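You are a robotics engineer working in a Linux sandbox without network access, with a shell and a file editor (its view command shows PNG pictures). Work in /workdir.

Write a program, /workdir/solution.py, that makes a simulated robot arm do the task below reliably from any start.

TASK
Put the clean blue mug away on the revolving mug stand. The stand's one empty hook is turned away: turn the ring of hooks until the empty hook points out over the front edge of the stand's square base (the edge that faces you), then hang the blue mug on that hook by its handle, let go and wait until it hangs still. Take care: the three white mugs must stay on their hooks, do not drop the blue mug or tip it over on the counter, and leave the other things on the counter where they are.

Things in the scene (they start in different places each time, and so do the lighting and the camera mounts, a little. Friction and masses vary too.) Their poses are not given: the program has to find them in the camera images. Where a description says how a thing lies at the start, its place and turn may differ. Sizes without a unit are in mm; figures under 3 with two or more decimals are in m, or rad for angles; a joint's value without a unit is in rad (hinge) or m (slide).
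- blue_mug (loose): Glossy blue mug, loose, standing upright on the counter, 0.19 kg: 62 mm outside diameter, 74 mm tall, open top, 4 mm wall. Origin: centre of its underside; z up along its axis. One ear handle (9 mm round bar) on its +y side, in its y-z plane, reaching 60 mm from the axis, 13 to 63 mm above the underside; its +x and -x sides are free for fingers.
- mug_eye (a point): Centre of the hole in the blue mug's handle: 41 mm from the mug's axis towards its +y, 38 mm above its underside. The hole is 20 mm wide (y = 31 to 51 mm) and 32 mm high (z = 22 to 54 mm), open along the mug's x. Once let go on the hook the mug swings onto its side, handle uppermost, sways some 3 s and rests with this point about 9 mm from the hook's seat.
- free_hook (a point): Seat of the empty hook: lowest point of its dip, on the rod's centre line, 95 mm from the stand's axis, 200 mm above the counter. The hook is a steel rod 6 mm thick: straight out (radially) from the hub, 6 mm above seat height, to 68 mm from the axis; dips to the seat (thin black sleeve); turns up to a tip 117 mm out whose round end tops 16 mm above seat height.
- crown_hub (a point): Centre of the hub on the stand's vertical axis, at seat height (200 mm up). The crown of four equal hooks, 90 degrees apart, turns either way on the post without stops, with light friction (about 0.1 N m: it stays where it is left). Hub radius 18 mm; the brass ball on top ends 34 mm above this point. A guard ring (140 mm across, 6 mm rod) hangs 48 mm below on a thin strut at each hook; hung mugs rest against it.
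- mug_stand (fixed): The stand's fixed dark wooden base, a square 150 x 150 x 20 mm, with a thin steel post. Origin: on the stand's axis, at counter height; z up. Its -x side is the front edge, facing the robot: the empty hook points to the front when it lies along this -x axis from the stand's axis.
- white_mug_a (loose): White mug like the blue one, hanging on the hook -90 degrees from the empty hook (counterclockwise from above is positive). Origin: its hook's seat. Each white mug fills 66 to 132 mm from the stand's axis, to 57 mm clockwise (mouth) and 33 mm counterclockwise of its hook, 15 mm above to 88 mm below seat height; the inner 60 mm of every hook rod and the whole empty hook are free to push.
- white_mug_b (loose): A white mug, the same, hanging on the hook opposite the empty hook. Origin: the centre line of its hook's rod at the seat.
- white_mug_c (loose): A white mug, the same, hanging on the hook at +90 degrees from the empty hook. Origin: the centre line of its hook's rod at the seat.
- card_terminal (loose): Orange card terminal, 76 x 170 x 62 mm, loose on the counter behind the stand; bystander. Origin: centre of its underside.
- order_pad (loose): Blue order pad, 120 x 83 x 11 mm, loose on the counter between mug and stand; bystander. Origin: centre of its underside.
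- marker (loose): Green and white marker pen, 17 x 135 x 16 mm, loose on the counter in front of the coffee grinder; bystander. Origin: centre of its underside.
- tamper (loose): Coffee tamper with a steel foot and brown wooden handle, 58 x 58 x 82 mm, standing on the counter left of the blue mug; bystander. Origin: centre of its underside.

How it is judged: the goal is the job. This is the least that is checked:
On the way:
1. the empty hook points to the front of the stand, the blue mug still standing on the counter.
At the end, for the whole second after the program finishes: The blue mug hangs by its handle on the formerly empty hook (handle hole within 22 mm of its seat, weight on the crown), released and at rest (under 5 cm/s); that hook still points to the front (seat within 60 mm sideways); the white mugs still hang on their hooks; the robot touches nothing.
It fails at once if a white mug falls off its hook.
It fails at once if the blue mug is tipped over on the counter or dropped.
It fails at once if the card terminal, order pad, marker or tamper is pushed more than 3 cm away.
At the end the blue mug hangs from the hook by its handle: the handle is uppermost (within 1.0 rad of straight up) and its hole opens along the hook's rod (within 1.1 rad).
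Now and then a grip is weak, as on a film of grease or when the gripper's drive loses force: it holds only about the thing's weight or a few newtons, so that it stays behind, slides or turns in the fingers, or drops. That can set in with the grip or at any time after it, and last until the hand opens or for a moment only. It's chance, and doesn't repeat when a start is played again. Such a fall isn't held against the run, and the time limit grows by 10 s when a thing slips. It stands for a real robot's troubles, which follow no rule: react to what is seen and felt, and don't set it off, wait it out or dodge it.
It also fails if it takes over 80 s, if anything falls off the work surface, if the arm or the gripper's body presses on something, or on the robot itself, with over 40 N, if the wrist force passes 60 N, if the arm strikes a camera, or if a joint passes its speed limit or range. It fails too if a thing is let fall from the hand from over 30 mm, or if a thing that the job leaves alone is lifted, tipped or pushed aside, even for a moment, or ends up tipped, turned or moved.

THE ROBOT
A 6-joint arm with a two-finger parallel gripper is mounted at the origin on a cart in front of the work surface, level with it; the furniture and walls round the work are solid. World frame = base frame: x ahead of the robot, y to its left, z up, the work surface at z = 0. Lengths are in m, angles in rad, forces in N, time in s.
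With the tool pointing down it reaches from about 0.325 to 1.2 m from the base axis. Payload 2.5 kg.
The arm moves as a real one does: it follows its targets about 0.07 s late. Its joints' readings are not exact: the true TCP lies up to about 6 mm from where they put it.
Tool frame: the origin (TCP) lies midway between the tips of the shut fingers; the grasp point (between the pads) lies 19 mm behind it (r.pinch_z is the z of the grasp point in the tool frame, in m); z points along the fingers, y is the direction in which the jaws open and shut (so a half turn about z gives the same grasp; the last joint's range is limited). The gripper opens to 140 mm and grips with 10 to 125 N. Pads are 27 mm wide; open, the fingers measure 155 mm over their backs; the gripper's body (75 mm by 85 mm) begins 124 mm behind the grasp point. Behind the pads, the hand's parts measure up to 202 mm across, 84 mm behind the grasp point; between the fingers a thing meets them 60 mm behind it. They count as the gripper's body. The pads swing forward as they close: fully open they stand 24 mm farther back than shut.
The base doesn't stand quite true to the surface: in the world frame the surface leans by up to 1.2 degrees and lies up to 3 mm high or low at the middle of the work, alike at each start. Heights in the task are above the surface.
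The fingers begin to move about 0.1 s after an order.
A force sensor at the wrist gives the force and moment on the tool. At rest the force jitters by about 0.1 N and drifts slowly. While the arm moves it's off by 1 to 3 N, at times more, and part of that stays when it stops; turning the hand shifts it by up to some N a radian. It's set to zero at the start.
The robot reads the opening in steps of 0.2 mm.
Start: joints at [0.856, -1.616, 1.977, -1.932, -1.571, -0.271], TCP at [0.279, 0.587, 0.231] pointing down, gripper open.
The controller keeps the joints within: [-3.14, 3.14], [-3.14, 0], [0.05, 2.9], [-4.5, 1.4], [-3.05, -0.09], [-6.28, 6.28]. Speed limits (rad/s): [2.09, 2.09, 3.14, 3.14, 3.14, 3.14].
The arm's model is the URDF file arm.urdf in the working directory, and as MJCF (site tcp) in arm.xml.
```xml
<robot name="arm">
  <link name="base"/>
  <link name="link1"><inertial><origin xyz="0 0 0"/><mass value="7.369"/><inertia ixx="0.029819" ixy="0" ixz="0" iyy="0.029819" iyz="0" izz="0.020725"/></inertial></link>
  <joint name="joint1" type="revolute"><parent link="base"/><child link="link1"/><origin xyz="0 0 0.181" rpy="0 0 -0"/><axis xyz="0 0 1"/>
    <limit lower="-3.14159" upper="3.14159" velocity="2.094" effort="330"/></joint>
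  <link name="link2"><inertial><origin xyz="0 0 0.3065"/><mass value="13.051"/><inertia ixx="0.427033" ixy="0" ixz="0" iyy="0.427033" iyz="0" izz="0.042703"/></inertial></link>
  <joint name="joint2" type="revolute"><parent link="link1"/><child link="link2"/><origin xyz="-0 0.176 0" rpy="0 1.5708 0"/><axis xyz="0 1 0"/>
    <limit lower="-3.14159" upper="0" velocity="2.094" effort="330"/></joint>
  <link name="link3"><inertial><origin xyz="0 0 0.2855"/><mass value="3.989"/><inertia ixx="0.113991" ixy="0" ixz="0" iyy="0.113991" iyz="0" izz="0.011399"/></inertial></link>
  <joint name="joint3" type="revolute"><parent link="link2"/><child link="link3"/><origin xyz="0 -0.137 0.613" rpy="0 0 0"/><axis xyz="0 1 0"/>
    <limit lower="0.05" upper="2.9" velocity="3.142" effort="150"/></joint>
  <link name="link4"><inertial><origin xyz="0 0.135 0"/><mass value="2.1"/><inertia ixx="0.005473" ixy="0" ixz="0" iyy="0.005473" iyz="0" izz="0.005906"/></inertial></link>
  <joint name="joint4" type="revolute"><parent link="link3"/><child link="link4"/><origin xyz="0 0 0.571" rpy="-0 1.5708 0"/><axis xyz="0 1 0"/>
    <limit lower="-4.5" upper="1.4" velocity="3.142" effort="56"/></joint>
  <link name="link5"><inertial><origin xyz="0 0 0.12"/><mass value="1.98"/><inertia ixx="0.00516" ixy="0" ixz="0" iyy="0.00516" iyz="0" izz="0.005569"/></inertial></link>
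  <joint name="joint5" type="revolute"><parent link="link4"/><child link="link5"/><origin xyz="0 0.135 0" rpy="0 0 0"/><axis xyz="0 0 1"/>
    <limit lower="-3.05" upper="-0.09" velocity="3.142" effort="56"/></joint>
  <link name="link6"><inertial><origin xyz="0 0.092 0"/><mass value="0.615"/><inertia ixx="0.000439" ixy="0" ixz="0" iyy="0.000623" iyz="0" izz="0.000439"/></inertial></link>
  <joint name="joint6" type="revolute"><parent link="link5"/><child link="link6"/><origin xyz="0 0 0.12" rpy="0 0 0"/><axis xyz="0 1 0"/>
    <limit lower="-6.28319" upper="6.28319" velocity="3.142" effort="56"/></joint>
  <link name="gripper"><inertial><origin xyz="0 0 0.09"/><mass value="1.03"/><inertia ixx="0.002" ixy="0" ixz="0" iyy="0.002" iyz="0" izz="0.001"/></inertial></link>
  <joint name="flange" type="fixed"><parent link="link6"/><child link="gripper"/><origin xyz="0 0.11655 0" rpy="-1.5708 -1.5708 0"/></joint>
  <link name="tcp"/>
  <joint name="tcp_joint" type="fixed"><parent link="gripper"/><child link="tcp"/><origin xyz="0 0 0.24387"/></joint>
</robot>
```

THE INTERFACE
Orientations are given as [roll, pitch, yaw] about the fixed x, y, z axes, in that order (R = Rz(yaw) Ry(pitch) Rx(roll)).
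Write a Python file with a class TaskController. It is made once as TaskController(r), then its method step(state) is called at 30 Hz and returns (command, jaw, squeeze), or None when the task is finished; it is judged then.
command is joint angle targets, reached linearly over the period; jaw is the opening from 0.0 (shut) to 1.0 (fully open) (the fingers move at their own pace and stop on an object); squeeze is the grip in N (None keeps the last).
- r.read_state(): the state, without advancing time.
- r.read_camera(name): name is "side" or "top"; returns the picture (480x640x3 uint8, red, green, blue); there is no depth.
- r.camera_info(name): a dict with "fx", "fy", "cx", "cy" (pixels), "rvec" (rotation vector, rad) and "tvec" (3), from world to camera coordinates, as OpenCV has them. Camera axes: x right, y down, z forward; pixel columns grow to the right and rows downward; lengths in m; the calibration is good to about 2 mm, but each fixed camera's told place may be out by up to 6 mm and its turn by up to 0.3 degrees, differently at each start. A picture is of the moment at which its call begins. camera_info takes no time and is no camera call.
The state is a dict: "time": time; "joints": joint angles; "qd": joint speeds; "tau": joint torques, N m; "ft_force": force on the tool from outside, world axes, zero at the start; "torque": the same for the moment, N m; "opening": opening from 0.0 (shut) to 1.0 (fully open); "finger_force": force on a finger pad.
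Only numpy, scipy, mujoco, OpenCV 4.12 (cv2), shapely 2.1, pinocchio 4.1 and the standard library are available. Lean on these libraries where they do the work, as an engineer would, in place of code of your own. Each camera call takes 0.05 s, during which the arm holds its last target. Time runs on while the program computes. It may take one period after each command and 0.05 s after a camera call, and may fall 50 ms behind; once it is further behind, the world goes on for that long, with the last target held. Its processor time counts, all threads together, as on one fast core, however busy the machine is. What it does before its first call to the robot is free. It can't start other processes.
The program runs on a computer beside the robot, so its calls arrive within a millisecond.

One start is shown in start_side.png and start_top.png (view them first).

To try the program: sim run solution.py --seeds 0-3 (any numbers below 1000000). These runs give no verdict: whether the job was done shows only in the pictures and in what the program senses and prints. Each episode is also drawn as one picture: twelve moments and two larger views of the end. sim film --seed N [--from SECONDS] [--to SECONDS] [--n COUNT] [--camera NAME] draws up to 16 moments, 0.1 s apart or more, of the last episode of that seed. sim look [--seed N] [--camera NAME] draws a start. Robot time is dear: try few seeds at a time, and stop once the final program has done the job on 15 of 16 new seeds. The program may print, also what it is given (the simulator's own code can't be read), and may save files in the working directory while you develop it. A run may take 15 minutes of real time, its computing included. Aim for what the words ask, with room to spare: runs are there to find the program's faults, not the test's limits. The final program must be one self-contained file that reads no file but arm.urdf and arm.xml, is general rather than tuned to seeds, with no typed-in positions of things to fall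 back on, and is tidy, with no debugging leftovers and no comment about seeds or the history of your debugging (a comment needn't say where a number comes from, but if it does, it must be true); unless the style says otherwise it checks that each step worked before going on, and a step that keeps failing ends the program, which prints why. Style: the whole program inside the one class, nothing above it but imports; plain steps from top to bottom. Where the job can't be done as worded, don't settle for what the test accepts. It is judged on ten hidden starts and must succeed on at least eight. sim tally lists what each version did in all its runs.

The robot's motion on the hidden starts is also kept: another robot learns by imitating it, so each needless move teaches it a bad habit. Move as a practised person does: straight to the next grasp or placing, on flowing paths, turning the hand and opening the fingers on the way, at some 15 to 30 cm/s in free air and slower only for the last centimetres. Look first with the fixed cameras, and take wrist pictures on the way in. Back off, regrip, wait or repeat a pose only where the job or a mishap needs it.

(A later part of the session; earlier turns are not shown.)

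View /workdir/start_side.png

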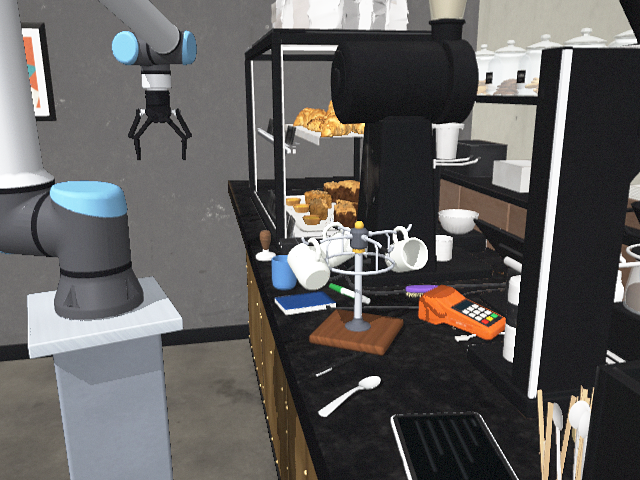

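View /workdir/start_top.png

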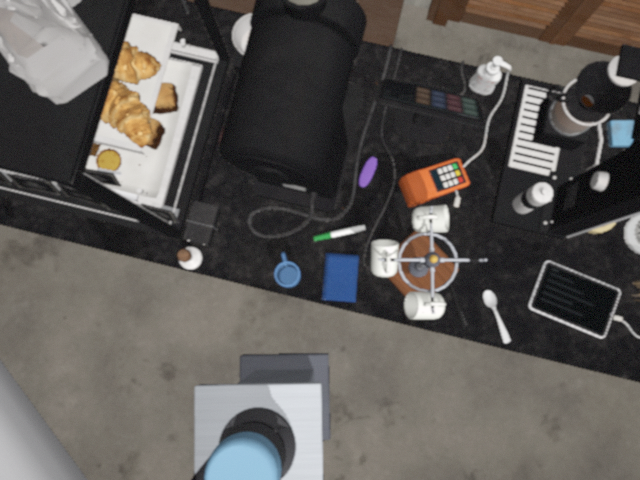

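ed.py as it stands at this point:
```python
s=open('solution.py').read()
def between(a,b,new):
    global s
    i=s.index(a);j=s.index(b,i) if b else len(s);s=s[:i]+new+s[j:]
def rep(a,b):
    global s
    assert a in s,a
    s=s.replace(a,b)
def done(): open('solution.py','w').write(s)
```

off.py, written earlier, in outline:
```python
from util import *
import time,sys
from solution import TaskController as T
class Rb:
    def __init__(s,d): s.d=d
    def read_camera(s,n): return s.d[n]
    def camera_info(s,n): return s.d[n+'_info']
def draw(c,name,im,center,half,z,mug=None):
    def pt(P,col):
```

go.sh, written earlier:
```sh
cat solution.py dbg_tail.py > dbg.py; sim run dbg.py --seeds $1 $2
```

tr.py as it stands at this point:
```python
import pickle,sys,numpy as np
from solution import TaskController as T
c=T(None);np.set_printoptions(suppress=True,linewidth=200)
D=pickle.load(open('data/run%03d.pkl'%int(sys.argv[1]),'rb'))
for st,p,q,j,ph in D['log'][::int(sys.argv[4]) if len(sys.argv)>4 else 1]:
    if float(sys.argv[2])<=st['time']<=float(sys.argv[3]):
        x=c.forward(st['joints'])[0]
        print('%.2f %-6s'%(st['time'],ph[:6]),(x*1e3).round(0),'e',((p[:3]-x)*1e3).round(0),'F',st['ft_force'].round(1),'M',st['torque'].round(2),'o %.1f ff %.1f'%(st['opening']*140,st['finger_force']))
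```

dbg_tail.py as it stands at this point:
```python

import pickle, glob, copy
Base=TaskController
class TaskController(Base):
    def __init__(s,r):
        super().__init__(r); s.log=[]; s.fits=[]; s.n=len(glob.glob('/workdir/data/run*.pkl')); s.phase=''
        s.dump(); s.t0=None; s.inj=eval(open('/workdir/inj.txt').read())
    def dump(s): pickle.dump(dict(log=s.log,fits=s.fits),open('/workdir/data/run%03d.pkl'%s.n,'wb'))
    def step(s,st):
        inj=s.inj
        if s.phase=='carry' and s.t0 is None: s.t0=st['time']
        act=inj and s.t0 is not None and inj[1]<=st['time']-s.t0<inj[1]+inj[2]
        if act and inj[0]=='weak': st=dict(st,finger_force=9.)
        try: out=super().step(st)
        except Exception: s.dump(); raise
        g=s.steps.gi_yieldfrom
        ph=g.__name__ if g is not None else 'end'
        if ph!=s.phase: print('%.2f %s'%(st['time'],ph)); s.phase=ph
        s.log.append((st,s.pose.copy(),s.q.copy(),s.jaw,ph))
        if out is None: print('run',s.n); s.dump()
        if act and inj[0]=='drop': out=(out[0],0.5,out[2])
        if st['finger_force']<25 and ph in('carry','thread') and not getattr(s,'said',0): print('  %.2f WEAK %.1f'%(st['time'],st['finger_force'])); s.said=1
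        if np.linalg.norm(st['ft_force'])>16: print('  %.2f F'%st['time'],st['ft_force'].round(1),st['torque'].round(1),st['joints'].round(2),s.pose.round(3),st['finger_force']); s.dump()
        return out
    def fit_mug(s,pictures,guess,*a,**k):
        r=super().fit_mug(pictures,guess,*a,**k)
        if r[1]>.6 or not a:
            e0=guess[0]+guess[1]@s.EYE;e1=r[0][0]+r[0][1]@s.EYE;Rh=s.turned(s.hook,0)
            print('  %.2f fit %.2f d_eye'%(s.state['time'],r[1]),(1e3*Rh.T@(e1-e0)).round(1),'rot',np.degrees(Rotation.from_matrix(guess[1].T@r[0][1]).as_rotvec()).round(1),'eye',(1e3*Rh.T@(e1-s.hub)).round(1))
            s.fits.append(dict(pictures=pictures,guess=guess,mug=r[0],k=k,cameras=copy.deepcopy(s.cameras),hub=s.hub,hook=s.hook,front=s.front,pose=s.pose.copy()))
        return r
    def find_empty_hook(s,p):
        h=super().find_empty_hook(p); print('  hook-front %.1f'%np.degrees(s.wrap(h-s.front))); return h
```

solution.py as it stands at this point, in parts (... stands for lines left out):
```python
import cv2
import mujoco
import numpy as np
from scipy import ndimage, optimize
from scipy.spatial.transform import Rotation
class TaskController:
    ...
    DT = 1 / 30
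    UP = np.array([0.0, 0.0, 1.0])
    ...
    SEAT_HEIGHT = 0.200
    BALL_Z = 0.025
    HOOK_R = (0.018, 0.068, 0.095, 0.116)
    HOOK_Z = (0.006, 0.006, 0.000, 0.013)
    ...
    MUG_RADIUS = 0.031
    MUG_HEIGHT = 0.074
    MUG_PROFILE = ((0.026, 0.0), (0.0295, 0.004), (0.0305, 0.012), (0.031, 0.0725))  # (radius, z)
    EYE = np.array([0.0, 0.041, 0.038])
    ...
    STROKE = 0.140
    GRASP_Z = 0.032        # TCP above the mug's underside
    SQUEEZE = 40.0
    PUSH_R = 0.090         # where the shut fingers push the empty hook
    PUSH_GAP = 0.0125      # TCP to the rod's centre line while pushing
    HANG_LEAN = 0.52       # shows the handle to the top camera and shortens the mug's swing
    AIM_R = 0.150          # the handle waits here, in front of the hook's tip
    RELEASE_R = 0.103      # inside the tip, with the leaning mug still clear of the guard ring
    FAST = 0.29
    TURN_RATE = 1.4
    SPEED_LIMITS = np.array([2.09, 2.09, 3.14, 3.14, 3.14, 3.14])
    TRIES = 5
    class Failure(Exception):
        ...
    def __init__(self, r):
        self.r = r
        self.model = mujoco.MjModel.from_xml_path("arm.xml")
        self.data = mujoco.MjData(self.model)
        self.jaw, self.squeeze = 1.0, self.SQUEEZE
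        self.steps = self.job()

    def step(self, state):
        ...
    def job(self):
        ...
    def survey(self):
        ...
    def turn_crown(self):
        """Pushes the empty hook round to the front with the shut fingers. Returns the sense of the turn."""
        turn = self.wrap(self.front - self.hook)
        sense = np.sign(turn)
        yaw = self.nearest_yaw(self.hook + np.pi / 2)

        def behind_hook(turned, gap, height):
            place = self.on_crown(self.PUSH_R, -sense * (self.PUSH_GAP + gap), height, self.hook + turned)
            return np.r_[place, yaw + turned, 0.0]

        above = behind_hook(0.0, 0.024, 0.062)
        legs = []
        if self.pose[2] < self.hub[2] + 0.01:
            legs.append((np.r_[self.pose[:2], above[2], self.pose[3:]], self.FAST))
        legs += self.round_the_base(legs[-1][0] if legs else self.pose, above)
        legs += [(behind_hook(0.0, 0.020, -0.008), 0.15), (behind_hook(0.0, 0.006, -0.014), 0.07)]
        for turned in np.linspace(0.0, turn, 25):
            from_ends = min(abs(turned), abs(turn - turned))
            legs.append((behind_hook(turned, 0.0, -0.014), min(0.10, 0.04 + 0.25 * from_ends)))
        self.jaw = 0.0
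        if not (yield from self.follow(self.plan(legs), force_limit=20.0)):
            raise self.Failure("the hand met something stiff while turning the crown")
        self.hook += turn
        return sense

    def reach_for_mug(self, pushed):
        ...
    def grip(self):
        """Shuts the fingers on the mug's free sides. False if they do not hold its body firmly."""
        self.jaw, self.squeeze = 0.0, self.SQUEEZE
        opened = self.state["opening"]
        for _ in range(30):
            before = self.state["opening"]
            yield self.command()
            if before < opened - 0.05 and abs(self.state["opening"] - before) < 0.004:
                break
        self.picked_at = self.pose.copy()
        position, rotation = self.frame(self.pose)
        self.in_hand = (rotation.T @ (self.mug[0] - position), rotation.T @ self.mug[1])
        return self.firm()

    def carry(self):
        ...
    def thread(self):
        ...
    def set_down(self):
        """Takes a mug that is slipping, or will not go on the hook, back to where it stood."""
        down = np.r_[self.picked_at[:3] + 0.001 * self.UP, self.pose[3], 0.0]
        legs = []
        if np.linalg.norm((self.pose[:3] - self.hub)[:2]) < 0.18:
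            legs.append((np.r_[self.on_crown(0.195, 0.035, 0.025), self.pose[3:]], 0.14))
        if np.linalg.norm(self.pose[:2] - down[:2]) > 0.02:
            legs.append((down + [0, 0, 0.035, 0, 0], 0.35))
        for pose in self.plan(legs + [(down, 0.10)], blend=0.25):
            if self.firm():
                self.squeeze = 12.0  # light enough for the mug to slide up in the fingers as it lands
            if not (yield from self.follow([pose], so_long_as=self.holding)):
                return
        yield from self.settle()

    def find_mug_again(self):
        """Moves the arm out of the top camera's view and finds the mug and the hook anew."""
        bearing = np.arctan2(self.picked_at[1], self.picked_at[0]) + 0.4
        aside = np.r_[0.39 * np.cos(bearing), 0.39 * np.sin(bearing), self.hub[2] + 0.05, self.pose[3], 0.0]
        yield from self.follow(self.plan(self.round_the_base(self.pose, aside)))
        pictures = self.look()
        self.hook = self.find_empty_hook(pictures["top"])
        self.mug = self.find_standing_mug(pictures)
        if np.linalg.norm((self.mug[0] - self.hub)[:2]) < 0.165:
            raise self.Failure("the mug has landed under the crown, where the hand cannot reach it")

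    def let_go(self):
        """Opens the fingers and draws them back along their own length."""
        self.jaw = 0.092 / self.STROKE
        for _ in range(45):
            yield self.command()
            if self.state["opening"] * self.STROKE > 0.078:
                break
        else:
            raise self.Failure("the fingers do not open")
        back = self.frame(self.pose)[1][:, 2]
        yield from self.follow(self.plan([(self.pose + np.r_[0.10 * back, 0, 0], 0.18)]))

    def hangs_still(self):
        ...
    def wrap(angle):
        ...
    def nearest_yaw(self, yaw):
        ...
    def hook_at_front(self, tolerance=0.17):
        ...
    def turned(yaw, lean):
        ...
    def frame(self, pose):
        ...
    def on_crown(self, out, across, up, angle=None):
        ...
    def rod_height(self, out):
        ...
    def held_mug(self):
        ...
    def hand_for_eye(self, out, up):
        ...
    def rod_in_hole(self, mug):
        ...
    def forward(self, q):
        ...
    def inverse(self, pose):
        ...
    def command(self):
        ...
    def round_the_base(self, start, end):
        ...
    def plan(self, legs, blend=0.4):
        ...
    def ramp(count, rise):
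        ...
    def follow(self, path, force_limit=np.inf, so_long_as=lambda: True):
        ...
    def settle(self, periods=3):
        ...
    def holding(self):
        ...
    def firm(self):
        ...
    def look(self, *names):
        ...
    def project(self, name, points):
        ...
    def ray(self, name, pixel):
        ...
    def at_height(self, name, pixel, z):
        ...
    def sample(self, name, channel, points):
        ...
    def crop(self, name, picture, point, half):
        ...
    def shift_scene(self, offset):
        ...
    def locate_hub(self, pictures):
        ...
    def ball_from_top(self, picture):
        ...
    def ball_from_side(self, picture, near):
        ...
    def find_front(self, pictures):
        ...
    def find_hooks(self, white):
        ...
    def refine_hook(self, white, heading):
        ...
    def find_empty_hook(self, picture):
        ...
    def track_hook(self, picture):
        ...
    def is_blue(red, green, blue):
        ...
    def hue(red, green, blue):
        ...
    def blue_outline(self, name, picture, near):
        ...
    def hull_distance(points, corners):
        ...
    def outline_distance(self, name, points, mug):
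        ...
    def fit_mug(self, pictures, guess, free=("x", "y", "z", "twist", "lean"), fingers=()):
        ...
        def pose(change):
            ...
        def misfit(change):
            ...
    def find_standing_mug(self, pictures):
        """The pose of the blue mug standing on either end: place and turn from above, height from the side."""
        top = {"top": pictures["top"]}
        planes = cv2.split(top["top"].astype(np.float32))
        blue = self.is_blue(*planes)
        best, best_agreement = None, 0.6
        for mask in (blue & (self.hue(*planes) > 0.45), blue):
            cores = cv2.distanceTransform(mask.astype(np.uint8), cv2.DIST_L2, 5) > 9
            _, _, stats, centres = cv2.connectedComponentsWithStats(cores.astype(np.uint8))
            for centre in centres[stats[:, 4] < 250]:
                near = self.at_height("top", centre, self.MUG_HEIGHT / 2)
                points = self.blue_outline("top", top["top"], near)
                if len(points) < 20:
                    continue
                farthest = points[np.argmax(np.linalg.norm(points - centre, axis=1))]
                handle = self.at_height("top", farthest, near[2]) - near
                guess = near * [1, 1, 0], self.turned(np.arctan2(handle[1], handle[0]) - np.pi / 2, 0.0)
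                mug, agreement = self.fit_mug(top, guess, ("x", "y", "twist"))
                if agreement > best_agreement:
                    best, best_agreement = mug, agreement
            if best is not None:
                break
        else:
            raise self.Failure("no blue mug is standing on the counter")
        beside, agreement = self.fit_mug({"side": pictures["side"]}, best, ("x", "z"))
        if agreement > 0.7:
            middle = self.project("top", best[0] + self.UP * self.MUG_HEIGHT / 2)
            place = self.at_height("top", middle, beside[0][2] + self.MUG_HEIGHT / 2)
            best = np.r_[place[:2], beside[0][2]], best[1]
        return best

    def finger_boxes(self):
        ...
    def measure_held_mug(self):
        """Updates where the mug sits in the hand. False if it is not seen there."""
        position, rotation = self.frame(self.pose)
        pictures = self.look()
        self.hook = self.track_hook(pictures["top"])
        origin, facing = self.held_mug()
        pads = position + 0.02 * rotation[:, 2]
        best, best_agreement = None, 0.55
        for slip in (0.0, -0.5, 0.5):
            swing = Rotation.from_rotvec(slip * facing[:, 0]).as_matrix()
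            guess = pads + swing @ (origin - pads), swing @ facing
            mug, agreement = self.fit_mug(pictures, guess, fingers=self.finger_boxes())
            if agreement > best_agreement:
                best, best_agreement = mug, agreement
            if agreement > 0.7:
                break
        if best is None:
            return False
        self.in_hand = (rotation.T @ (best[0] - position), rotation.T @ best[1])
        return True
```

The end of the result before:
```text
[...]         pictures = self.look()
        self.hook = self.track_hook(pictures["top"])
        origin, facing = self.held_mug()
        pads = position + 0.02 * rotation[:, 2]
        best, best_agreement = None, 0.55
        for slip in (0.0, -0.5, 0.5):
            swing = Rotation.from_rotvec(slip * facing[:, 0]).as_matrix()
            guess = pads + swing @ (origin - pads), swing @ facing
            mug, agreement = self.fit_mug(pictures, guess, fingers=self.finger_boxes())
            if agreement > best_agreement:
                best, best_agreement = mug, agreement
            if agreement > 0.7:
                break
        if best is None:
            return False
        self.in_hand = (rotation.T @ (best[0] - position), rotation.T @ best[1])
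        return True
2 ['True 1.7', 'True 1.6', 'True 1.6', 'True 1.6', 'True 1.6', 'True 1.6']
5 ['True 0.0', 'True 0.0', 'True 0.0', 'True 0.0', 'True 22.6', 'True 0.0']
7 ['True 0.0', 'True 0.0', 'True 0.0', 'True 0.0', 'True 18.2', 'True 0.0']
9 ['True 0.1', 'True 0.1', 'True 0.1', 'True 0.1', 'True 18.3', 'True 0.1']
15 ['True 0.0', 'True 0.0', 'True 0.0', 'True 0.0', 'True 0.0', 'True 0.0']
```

```bash
cd /workdir; python3 - <<'E'
from ed import *
rep('''            if agreement > 0.7:
                break
        if best is None:''','''            if slip == 0.0 and agreement > 0.7 and np.linalg.norm(mug[0] - origin) < 0.012:
                break
        if best is None:''')
rep("for slip in (0.0, -0.5, 0.5):","for slip in (0.0, -0.4, 0.4, -0.8):")
rep("            if best is not None:\n                break\n        else:\n","            if best_agreement > 0.8:\n                break\n        if best is None:\n")
rep('''        if np.linalg.norm((self.mug[0] - self.hub)[:2]) < 0.165:''','''        if np.linalg.norm((self.mug[0] - self.picked_at[:3])[:2]) > 0.4:
            raise self.Failure("the mug is not standing anywhere near where it slipped")
        if np.linalg.norm((self.mug[0] - self.hub)[:2]) < 0.165:''')
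rep("if np.linalg.norm((self.pose[:3] - self.hub)[:2]) < 0.18:","if np.linalg.norm(self.pose[:3] - self.hub) < 0.18:")
done()
E
OMP_NUM_THREADS=1 python3 - <<'E'
from off import *
from scipy.spatial.transform import Rotation
for n in (2,5,7,9,15):
  D=pickle.load(open('data/run%03d.pkl'%n,'rb'));f=[f for f in D['fits'] if 'fingers' in f['k']][0]
  o=[]
  for lean,dz,dy in((0,0,0),(.5,0,0),(-.5,0,0),(0,.022,.008),(.6,.02,0),(-.3,.015,-.01)):
    c=T(None);c.look=lambda:f['pictures']
    for k in('cameras','hub','hook','front','pose'): setattr(c,k,f[k])
    p,R=c.frame(c.pose);m=f['mug'];S=Rotation.from_rotvec(lean*m[1][:,0]).as_matrix();pads=p+.02*R[:,2]
    c.in_hand=(R.T@(pads+S@(m[0]-pads)+dz*m[1][:,2]+dy*m[1][:,1]-p),R.T@S@m[1])
    ok=c.measure_held_mug();h=c.held_mug();o.append('%s %.1f'%(ok,1e3*np.linalg.norm(h[0]+h[1]@c.EYE-m[0]-m[1]@c.EYE)))
  print(n,o)
E
sim run solution.py --seeds 100-103; sim run solution.py --seeds 104-107
```

```text
2 ['True 1.7', 'True 1.5', 'True 1.6', 'True 1.6', 'True 1.6', 'True 1.5']
5 ['True 0.0', 'True 0.0', 'True 0.0', 'True 0.0', 'True 0.0', 'True 0.0']
7 ['True 0.0', 'True 0.0', 'True 0.0', 'True 0.0', 'True 0.0', 'True 0.0']
9 ['True 0.1', 'True 0.1', 'True 0.1', 'True 0.1', 'True 0.1', 'True 0.1']
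15 ['True 0.0', 'True 0.0', 'True 0.0', 'True 0.0', 'True 0.0', 'True 0.0']
seed 100: ran (20.17 s, 0.07 s of it while the program computed)
  peaks (forces smoothed over 0.04 s; joint_speed as a share of its limit): {'wrist_N': 9.71, 'joint_speed': 0.47}
  printed:
    The blue mug hangs on the front hook after 18.7 s.
seed 101: ran (19.85 s)
  peaks (forces smoothed over 0.04 s; joint_speed as a share of its limit): {'wrist_N': 10.22, 'joint_speed': 0.43}
  printed:
    The blue mug hangs on the front hook after 18.4 s.
seed 102: ran (26.32 s)
  peaks (forces smoothed over 0.04 s; joint_speed as a share of its limit): {'wrist_N': 44.94, 'joint_speed': 0.47}
  printed:
    Mishap at 11.7 s: opening 0.060 m, finger force 23 N.
    The blue mug hangs on the front hook after 24.9 s.
seed 103: ran (24.82 s, 0.07 s of it while the program computed)
  peaks (forces smoothed over 0.04 s; joint_speed as a share of its limit): {'wrist_N': 11.31, 'joint_speed': 0.52}
  printed:
    Mishap at 10.7 s: opening 0.060 m, finger force 21 N.
    The blue mug hangs on the front hook after 23.4 s.
seed 100 drawn, picture: /workdir/pics/film_38_100.png
seed 101 drawn, picture: /workdir/pics/film_38_101.png
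seed 102 drawn, picture: /workdir/pics/film_38_102.png
seed 103 drawn, picture: /workdir/pics/film_38_103.png
4 run
seed 104: ran (19.08 s)
  peaks (forces smoothed over 0.04 s; joint_speed as a share of its limit): {'wrist_N': 9.3, 'joint_speed': 0.45}
  printed:
    The blue mug hangs on the front hook after 17.6 s.
seed 105: ran (19.12 s)
  peaks (forces smoothed over 0.04 s; joint_speed as a share of its limit): {'wrist_N': 9.32, 'joint_speed': 0.51}
  printed:
    The blue mug hangs on the front hook after 17.7 s.
seed 106: ran (19.22 s, 0.05 s of it while the program computed)
  peaks (forces smoothed over 0.04 s; joint_speed as a share of its limit): {'wrist_N': 8.31, 'joint_speed': 0.42}
  printed:
    The blue mug hangs on the front hook after 17.8 s.
seed 107: ran (21.17 s)
  peaks (forces smoothed over 0.04 s; joint_speed as a share of its limit): {'wrist_N': 9.17, 'joint_speed': 0.4}
  printed:
    The blue mug hangs on the front hook after 19.7 s.
seed 104 drawn, picture: /workdir/pics/film_42_104.png
seed 105 drawn, picture: /workdir/pics/film_42_105.png
seed 106 drawn, picture: /workdir/pics/film_42_106.png
seed 107 drawn, picture: /workdir/pics/film_42_107.png
4 run
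```

```bash
cd /workdir; sim film --seed 102 --from 11.5 --to 13.7 --n 12 --camera side
```

View /workdir/pics/part_3_102.png

View /workdir/pics/film_38_102.png

```text
picture: /workdir/pics/part_3_102.png
```

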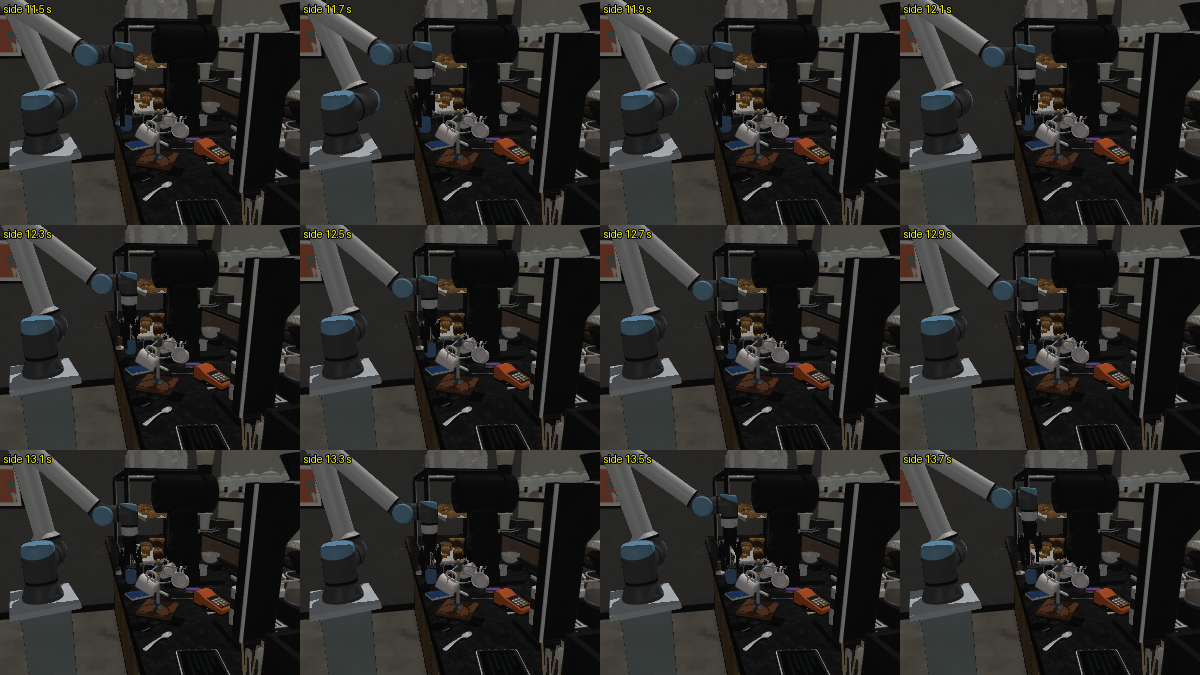

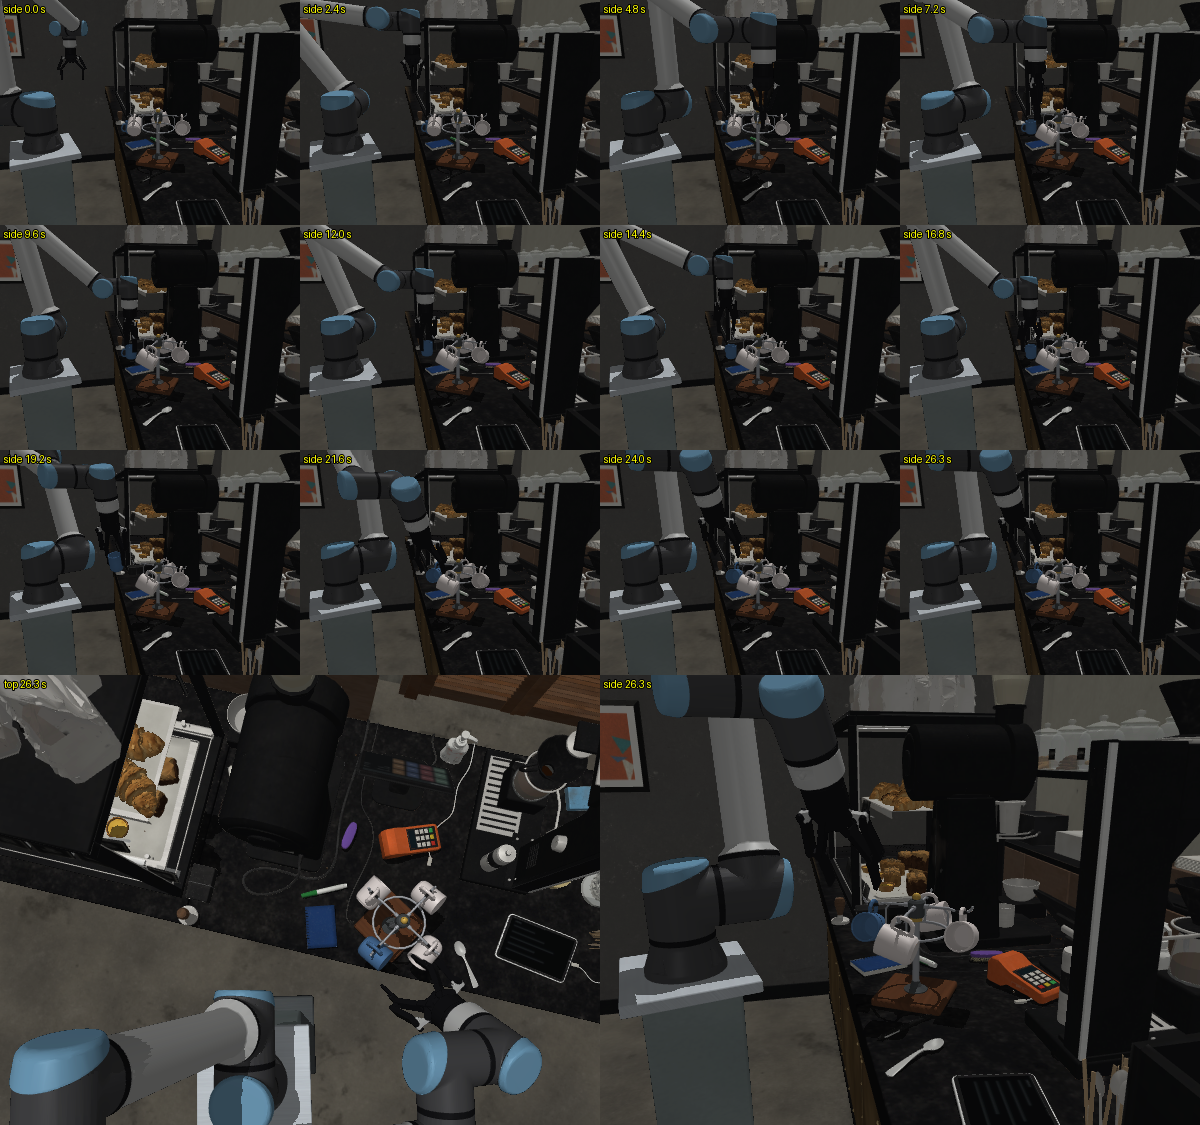

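```bash
cd /workdir; python3 - <<'E'
s=open('dbg_tail.py').read()
s=s.replace("        try: out=super().step(st)","""        if act and len(inj)>3 and not getattr(s,'slid',0): s.slid=1; s.picked_at[2]-=inj[3]
        if len(inj or ())>3 and s.phase=='hangs_still': s.dump(); print('run',s.n); return None
        try: out=super().step(st)""")
open('dbg_tail.py','w').write(s)
E
echo "('weak',0.9,.1,.02)" > inj.txt; bash go.sh 102-102 | grep -v fit; n=$(ls data/run* | wc -l); python3 tr.py $((n-1)) 11.2 13
```

```text
seed 102: stopped at 11.84 s: the force at the wrist passed 60 N (11.84 s, 0.05 s of it while the program computed)
  peaks (forces smoothed over 0.04 s; joint_speed as a share of its limit): {'wrist_N': 65.7, 'joint_speed': 0.39}
  printed:
      hook-front 104.6
    0.00 turn_crown
    7.05 reach_for_mug
      hook-front -2.6
    9.93 grip
    10.27 carry
    Mishap at 11.2 s: opening 0.060 m, finger force 9 N.
    11.23 set_down
      11.80 F [-18.3   5.7  73.8] [1.7 5.5 0.2] [-0.41 -1.74  2.5  -2.33 -1.57  0.24] [ 0.466 -0.011  0.022 -2.213  0.   ] 47.21767357834324
      11.83 F [-14.3   7.   87. ] [1.8 5.  0.1] [-0.41 -1.73  2.5  -2.34 -1.57  0.24] [ 0.466 -0.011  0.019 -2.213  0.   ] 47.94137126153374
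seed 102 drawn, picture: /workdir/pics/film_43_102.png
1 run
11.20 carry  [434. -57.  82.] e [ -8. -12.   1.] F [-0.5  2.7 -2.6] M [-0.01 -0.02  0.  ] o 59.5 ff 40.6
11.23 set_do [431. -61.  82.] e [-5. -7.  1.] F [-0.4  0.7 -3. ] M [-0.01 -0.01  0.  ] o 59.5 ff 9.0
11.27 set_do [428. -65.  83.] e [-2. -3. -0.] F [-2.4 -2.9 -2.5] M [-0.67  0.42 -0.04] o 59.5 ff 9.0
11.30 set_do [427. -67.  83.] e [ 2.  2. -2.] F [-2.6 -2.2 -1.6] M [-0.58  0.39 -0.03] o 59.5 ff 40.6
11.33 set_do [427. -68.  83.] e [ 5.  7. -4.] F [-2.  -2.  -1.1] M [-0.49  0.33 -0.01] o 59.5 ff 40.6
11.37 set_do [427. -67.  82.] e [ 8. 12. -7.] F [-2.  -2.1 -0.9] M [-0.53  0.35 -0.01] o 59.5 ff 40.6
11.40 set_do [430. -64.  80.] e [ 11.  17. -10.] F [-1.7 -2.2 -1.1] M [-0.58  0.38  0.  ] o 59.5 ff 40.6
11.43 set_do [433. -60.  78.] e [ 14.  21. -13.] F [-0.6 -1.8 -0.7] M [-0.53  0.34 -0.  ] o 59.5 ff 40.6
11.47 set_do [437. -53.  74.] e [ 15.  23. -14.] F [-1.9 -0.8  0.1] M [-0.39  0.23  0.01] o 59.5 ff 40.6
11.50 set_do [442. -46.  69.] e [ 15.  22. -14.] F [-0.9  0.  -0.8] M [-0.18  0.09  0.01] o 59.5 ff 40.6
11.53 set_do [448. -38.  64.] e [ 13.  20. -14.] F [ 2.5  1.1 -1.2] M [ 0.08 -0.08 -0.  ] o 59.5 ff 40.6
11.57 set_do [453. -30.  59.] e [ 11.  16. -13.] F [ 2.5  3.7 -3.1] M [ 0.3  -0.24 -0.01] o 59.5 ff 40.6
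11.60 set_do [457. -24.  54.] e [  8.  11. -12.] F [ 3.4  3.4 -2.8] M [ 0.48 -0.34 -0.  ] o 59.5 ff 40.6
11.63 set_do [461. -18.  50.] e [  5.   7. -11.] F [ 2.6  3.9 -2.2] M [ 0.55 -0.38 -0.  ] o 59.5 ff 40.6
11.67 set_do [463. -14.  46.] e [  3.   3. -10.] F [ 2.5  3.  -2.4] M [ 0.49 -0.35 -0.  ] o 59.5 ff 40.6
11.70 set_do [465. -12.  42.] e [  1.   1. -10.] F [ 0.5  1.6 -3. ] M [ 0.34 -0.24 -0.  ] o 59.5 ff 40.6
11.73 set_do [465. -11.  38.] e [ 1.  0. -9.] F [ 0.9  1.2 -3.3] M [ 0.18 -0.14 -0.01] o 59.5 ff 40.6
11.77 set_do [465. -11.  35.] e [ 0. -0. -9.] F [ 0.7  0.6 -2.5] M [ 0.07 -0.08 -0.  ] o 59.5 ff 40.6
11.80 set_do [466. -11.  31.] e [ 0. -0. -9.] F [-18.3   5.7  73.8] M [1.71 5.5  0.19] o 59.5 ff 47.2
11.83 set_do [468. -12.  30.] e [ -2.   1. -11.] F [-14.3   7.   87. ] M [1.84 4.99 0.05] o 59.5 ff 47.9
```

```bash
cd /workdir; python3 - <<'E'
from ed import *
between("        down = np.r_[self.picked_at","    def find_mug_again",'''        over = np.r_[self.picked_at[:3] + 0.05 * self.UP, self.pose[3], 0.0]
        legs = []
        if np.linalg.norm(self.pose[:3] - self.hub) < 0.18:
            legs.append((np.r_[self.on_crown(0.195, 0.035, 0.025), self.pose[3:]], 0.14))
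        if np.linalg.norm(self.pose[:2] - over[:2]) > 0.01:
            legs.append((over, 0.33))
        if legs and not (yield from self.follow(self.plan(legs, blend=0.25), so_long_as=self.holding)):
            return
        lift = self.pose[2] - self.picked_at[2]
        if lift < 0.01:
            return
        # The mug may have slid down in the fingers, and the arm is too stiff to land it blind at speed.
        yield from self.settle()
        mug, agreement = self.fit_mug(self.look("side"), self.held_mug(), ("x", "z", "lean"), self.finger_boxes())
        if agreement > 0.6:
            gap = mug[0][2] - self.MUG_RADIUS * np.linalg.norm(mug[1][:2, 2]) - self.mug[0][2]
            descent, speed = np.clip(gap - 0.006, 0.0, lift - 0.002), 0.10
        else:
            descent, speed = lift - 0.008, 0.01
        path = self.plan([(self.pose - [0, 0, descent, 0, 0], speed)], blend=0.25)
        yield from self.follow(path, 8.0, self.holding)

''')
rep("self.jaw, self.squeeze = 1.0, self.SQUEEZE","self.jaw = 1.0")
rep("self.jaw, self.squeeze = 0.0, self.SQUEEZE","self.jaw = 0.0")
rep("self.jaw, self.squeeze\n","self.jaw, self.SQUEEZE\n")
done()
E
grep -n "self.squeeze" solution.py; sed -i "s/if r\[1\]>.6 or not a:/if r[1]>.6 or not a or len(a)>1:/" dbg_tail.py
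echo "('drop',0.7,.03)" > inj.txt; bash go.sh 102-102; n=$(ls data/run* | wc -l); python3 tr.py $((n-1)) 10.9 13 2; echo "('drop',1.0,.03)" > inj.txt; bash go.sh 8-8;  echo None > inj.txt
```

```text
seed 102: ran (21.02 s, 0.05 s of it while the program computed)
  peaks (forces smoothed over 0.04 s; joint_speed as a share of its limit): {'wrist_N': 9.48, 'joint_speed': 0.47}
  printed:
      hook-front 104.6
      0.00 fit 0.96 d_eye [0.6 0.2 0. ] rot [ 0.   0.  -0.5] eye [-335.2 -201.8 -157.6]
      0.00 fit 0.63 d_eye [ 0.3 -0.4 -3.3] rot [0. 0. 0.] eye [-334.9 -202.2 -160.9]
    0.00 turn_crown
    7.05 reach_for_mug
      hook-front -2.6
    9.93 grip
    10.27 carry
    13.10 thread
      13.20 fit 0.98 d_eye [ 1.4  0.4 -1. ] rot [-1.9  0.   1.3] eye [151.4   0.4  19. ]
      14.53 fit 0.80 d_eye [-0.1  0.6  0.7] rot [ 1.3  0.  -0.4] eye [102.9   0.6  -0.3]
    14.53 let_go
    15.77 hangs_still
      hook-front -0.7
      19.57 fit 0.77 d_eye [ 2.5 -2.1 -0.7] rot [-6.7 -0.3 -5.2] eye [97.5 -2.1 -7.7]
    The blue mug hangs on the front hook after 19.6 s.
    19.57 end
    run 19
seed 102 drawn, picture: /workdir/pics/film_44_102.png
1 run
10.93 carry  [457. -25.  78.] e [ -8. -11.   2.] F [ 0.8  0.1 -0.3] M [ 0.09 -0.09  0.01] o 59.5 ff 40.6
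11.00 carry  [451. -32.  79.] e [ -8. -12.   1.] F [ 0.7  1.5 -1.5] M [ 0.03 -0.03 -0.  ] o 59.5 ff 40.6
11.07 carry  [445. -41.  80.] e [ -8. -12.   1.] F [ 0.1  1.3 -0.4] M [-0.   -0.01  0.  ] o 59.5 ff 40.6
11.13 carry  [440. -49.  81.] e [ -8. -12.   1.] F [ 1.   1.1 -1.1] M [-0.   -0.01  0.01] o 59.5 ff 40.6
11.20 carry  [434. -57.  82.] e [ -8. -12.   1.] F [-0.5  2.7 -2.6] M [-0.01 -0.02  0.  ] o 59.5 ff 40.6
11.27 carry  [428. -65.  83.] e [ -8. -12.   1.] F [ 0.1  0.9 -3. ] M [-0.02 -0.01 -0.01] o 59.5 ff 40.6
11.33 carry  [422. -74.  84.] e [ -8. -12.   1.] F [-0.7  2.  -2.3] M [-0.01 -0.02 -0.  ] o 59.5 ff 40.6
11.40 carry  [417. -82.  85.] e [ -8. -12.   1.] F [ 0.7  1.4 -3.2] M [-0.02 -0.01 -0.  ] o 59.5 ff 40.6
11.47 carry  [411. -90.  86.] e [ -8. -12.   1.] F [-0.4  1.5 -1.4] M [-0.02 -0.02  0.  ] o 59.5 ff 40.6
11.53 carry  [405. -99.  87.] e [ -8. -12.   1.] F [ 2.   0.6 -1.4] M [-0.02 -0.01  0.  ] o 59.5 ff 40.6
11.60 carry  [ 399. -107.   87.] e [ -8. -12.   1.] F [ 1.8  0.7 -2.2] M [-0.01 -0.01  0.  ] o 59.5 ff 40.6
11.67 carry  [ 394. -115.   88.] e [ -8. -12.   2.] F [ 0.7  0.2 -1.6] M [-0.01 -0.01  0.01] o 59.5 ff 40.6
11.73 carry  [ 388. -124.   89.] e [ -8. -12.   2.] F [ 0.2  0.1 -3.9] M [-0.   -0.01 -0.  ] o 59.5 ff 40.6
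11.80 carry  [ 382. -132.   91.] e [ -9. -13.   5.] F [ 0.4  0.3 -3.6] M [ 0.07 -0.04  0.02] o 59.5 ff 40.6
11.87 carry  [ 376. -141.   93.] e [-10. -15.   9.] F [-0.8  2.1 -4.3] M [ 0.13 -0.08 -0.  ] o 59.5 ff 40.6
11.93 carry  [ 369. -151.   99.] e [-11. -17.  13.] F [ 1.   2.3 -5.9] M [ 0.12 -0.1  -0.  ] o 59.5 ff 40.5
12.00 carry  [ 361. -162.  108.] e [-12. -18.  16.] F [ 2.4  2.3 -4.5] M [-0.03 -0.07 -0.01] o 59.5 ff 40.5
12.07 carry  [ 352. -175.  118.] e [-12. -18.  17.] F [ 0.6  3.6 -3.1] M [-0.19 -0.04 -0.01] o 59.5 ff 40.5
12.13 carry  [ 344. -187.  130.] e [-12. -18.  17.] F [ 1.8 -0.1 -1.5] M [-0.34  0.01  0.  ] o 59.5 ff 40.5
12.20 carry  [ 335. -200.  142.] e [-12. -18.  17.] F [ 2.3 -1.1 -3.5] M [-0.42  0.08  0.  ] o 59.5 ff 40.5
12.27 carry  [ 327. -213.  154.] e [-12. -18.  17.] F [-0.1 -0.  -3. ] M [-0.51  0.15  0.  ] o 59.5 ff 40.5
12.33 carry  [ 318. -226.  166.] e [-12. -18.  17.] F [ 1.2 -0.9 -3.1] M [-0.58  0.24  0.  ] o 59.5 ff 40.5
12.40 carry  [ 309. -238.  177.] e [-12. -18.  16.] F [ 1.  -0.2 -2.3] M [-0.63  0.35  0.  ] o 59.5 ff 40.5
12.47 carry  [ 300. -251.  189.] e [-11. -17.  15.] F [ 0.3 -1.2 -1.6] M [-0.68  0.51  0.  ] o 59.5 ff 40.5
12.53 carry  [ 293. -263.  200.] e [ -7. -15.  10.] F [ 0.4 -2.3 -1.1] M [-0.71  0.72  0.03] o 59.5 ff 40.5
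12.60 carry  [ 287. -274.  207.] e [ -2. -13.   3.] F [-2.2 -1.5  0.5] M [-0.72  0.92  0.05] o 59.5 ff 40.5
12.67 carry  [ 285. -284.  210.] e [  3. -10.  -3.] F [-2.2 -0.6  0.5] M [-0.75  1.    0.05] o 59.5 ff 40.5
12.73 carry  [ 287. -291.  208.] e [ 5. -9. -7.] F [-0.8 -1.3 -1.6] M [-0.81  1.    0.04] o 59.5 ff 40.5
12.80 carry  [ 290. -298.  204.] e [ 6. -8. -7.] F [ 0.3 -0.8 -2. ] M [-0.93  1.04  0.01] o 59.5 ff 40.5
12.87 carry  [ 294. -303.  198.] e [ 5. -6. -6.] F [ 0.  -0.3 -2.3] M [-1.12  1.11 -0.03] o 59.5 ff 40.5
12.93 carry  [ 298. -308.  194.] e [ 3. -4. -3.] F [ 0.9 -1.5 -2.3] M [-1.29  1.2  -0.06] o 59.5 ff 40.5
13.00 carry  [ 300. -311.  191.] e [ 1. -2. -1.] F [ 0.6 -2.  -4.1] M [-1.31  1.24 -0.07] o 59.5 ff 40.5
seed 8: ran (26.52 s)
  peaks (forces smoothed over 0.04 s; joint_speed as a share of its limit): {'wrist_N': 8.55, 'joint_speed': 0.5}
  printed:
      hook-front 89.1
      0.00 fit 0.94 d_eye [ 1.6 -0.6  0. ] rot [0.  0.  0.1] eye [-323.1 -173.2 -161.1]
    0.00 turn_crown
    6.70 reach_for_mug
      hook-front 2.0
    9.52 grip
    9.85 carry
    Mishap at 11.0 s: opening 0.065 m, finger force 0 N.
    11.02 set_down
      11.95 fit 1.00 d_eye [  2.3   1.7 -20.5] rot [-0.4 -0.   0. ] eye [ 173.5 -337.6 -131.6]
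    12.50 let_go
    13.63 hangs_still
    13.70 find_mug_again
      hook-front 2.0
      14.85 fit 0.99 d_eye [-0.6  1.8  0. ] rot [ 0.  0. -1.] eye [ 176.4 -337.4 -161.1]
      14.85 fit 1.00 d_eye [0.6 0.4 1.1] rot [0. 0. 0.] eye [ 177. -337. -160.]
    14.85 reach_for_mug
    16.78 grip
    17.12 carry
    19.45 thread
      19.55 fit 0.99 d_eye [-1.1  3.  -1.3] rot [-2.8  0.   0.3] eye [148.9   2.9  18.7]
      20.85 fit 0.92 d_eye [0.1 0.9 0.7] rot [ 2.2  0.  -0.3] eye [103.1   0.9  -0.3]
    20.85 let_go
    22.08 hangs_still
      hook-front 3.4
      25.07 fit 0.76 d_eye [ 2.1 -1.5 -0.5] rot [-6.7 -0.3 -5.8] eye [97.1 -1.5 -7.5]
    The blue mug hangs on the front hook after 25.1 s.
    25.07 end
    run 20
seed 8 drawn, picture: /workdir/pics/film_45_8.png
1 run
```

```bash
cd /workdir; sed -i 's/gap - 0.006, 0.0/gap - 0.008, 0.0/' solution.py; for r in 200-203 204-207; do sim run solution.py --seeds $r | grep -v -e printed: -e drawn; done
```

```text
seed 200: ran (19.22 s)
  peaks (forces smoothed over 0.04 s; joint_speed as a share of its limit): {'wrist_N': 11.37, 'joint_speed': 0.42}
    The blue mug hangs on the front hook after 17.8 s.
seed 201: ran (18.73 s)
  peaks (forces smoothed over 0.04 s; joint_speed as a share of its limit): {'wrist_N': 7.67, 'joint_speed': 0.41}
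    The blue mug hangs on the front hook after 17.3 s.
seed 202: ran (20.67 s)
  peaks (forces smoothed over 0.04 s; joint_speed as a share of its limit): {'wrist_N': 8.5, 'joint_speed': 0.69}
    The blue mug hangs on the front hook after 19.2 s.
seed 203: ran (24.03 s)
  peaks (forces smoothed over 0.04 s; joint_speed as a share of its limit): {'wrist_N': 11.05, 'joint_speed': 0.55}
    Stopped at 22.7 s: the mug does not come to rest
4 run
seed 204: ran (19.35 s)
  peaks (forces smoothed over 0.04 s; joint_speed as a share of its limit): {'wrist_N': 9.12, 'joint_speed': 0.58}
    The blue mug hangs on the front hook after 17.9 s.
seed 205: ran (20.32 s)
  peaks (forces smoothed over 0.04 s; joint_speed as a share of its limit): {'wrist_N': 10.06, 'joint_speed': 0.42}
    The blue mug hangs on the front hook after 18.9 s.
seed 206: ran (20.93 s)
  peaks (forces smoothed over 0.04 s; joint_speed as a share of its limit): {'wrist_N': 9.06, 'joint_speed': 0.67}
    The blue mug hangs on the front hook after 19.5 s.
seed 207: ran (24.82 s)
  peaks (forces smoothed over 0.04 s; joint_speed as a share of its limit): {'wrist_N': 11.61, 'joint_speed': 0.7}
    Mishap at 10.3 s: opening 0.060 m, finger force 22 N.
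    The blue mug hangs on the front hook after 23.4 s.
4 run
```

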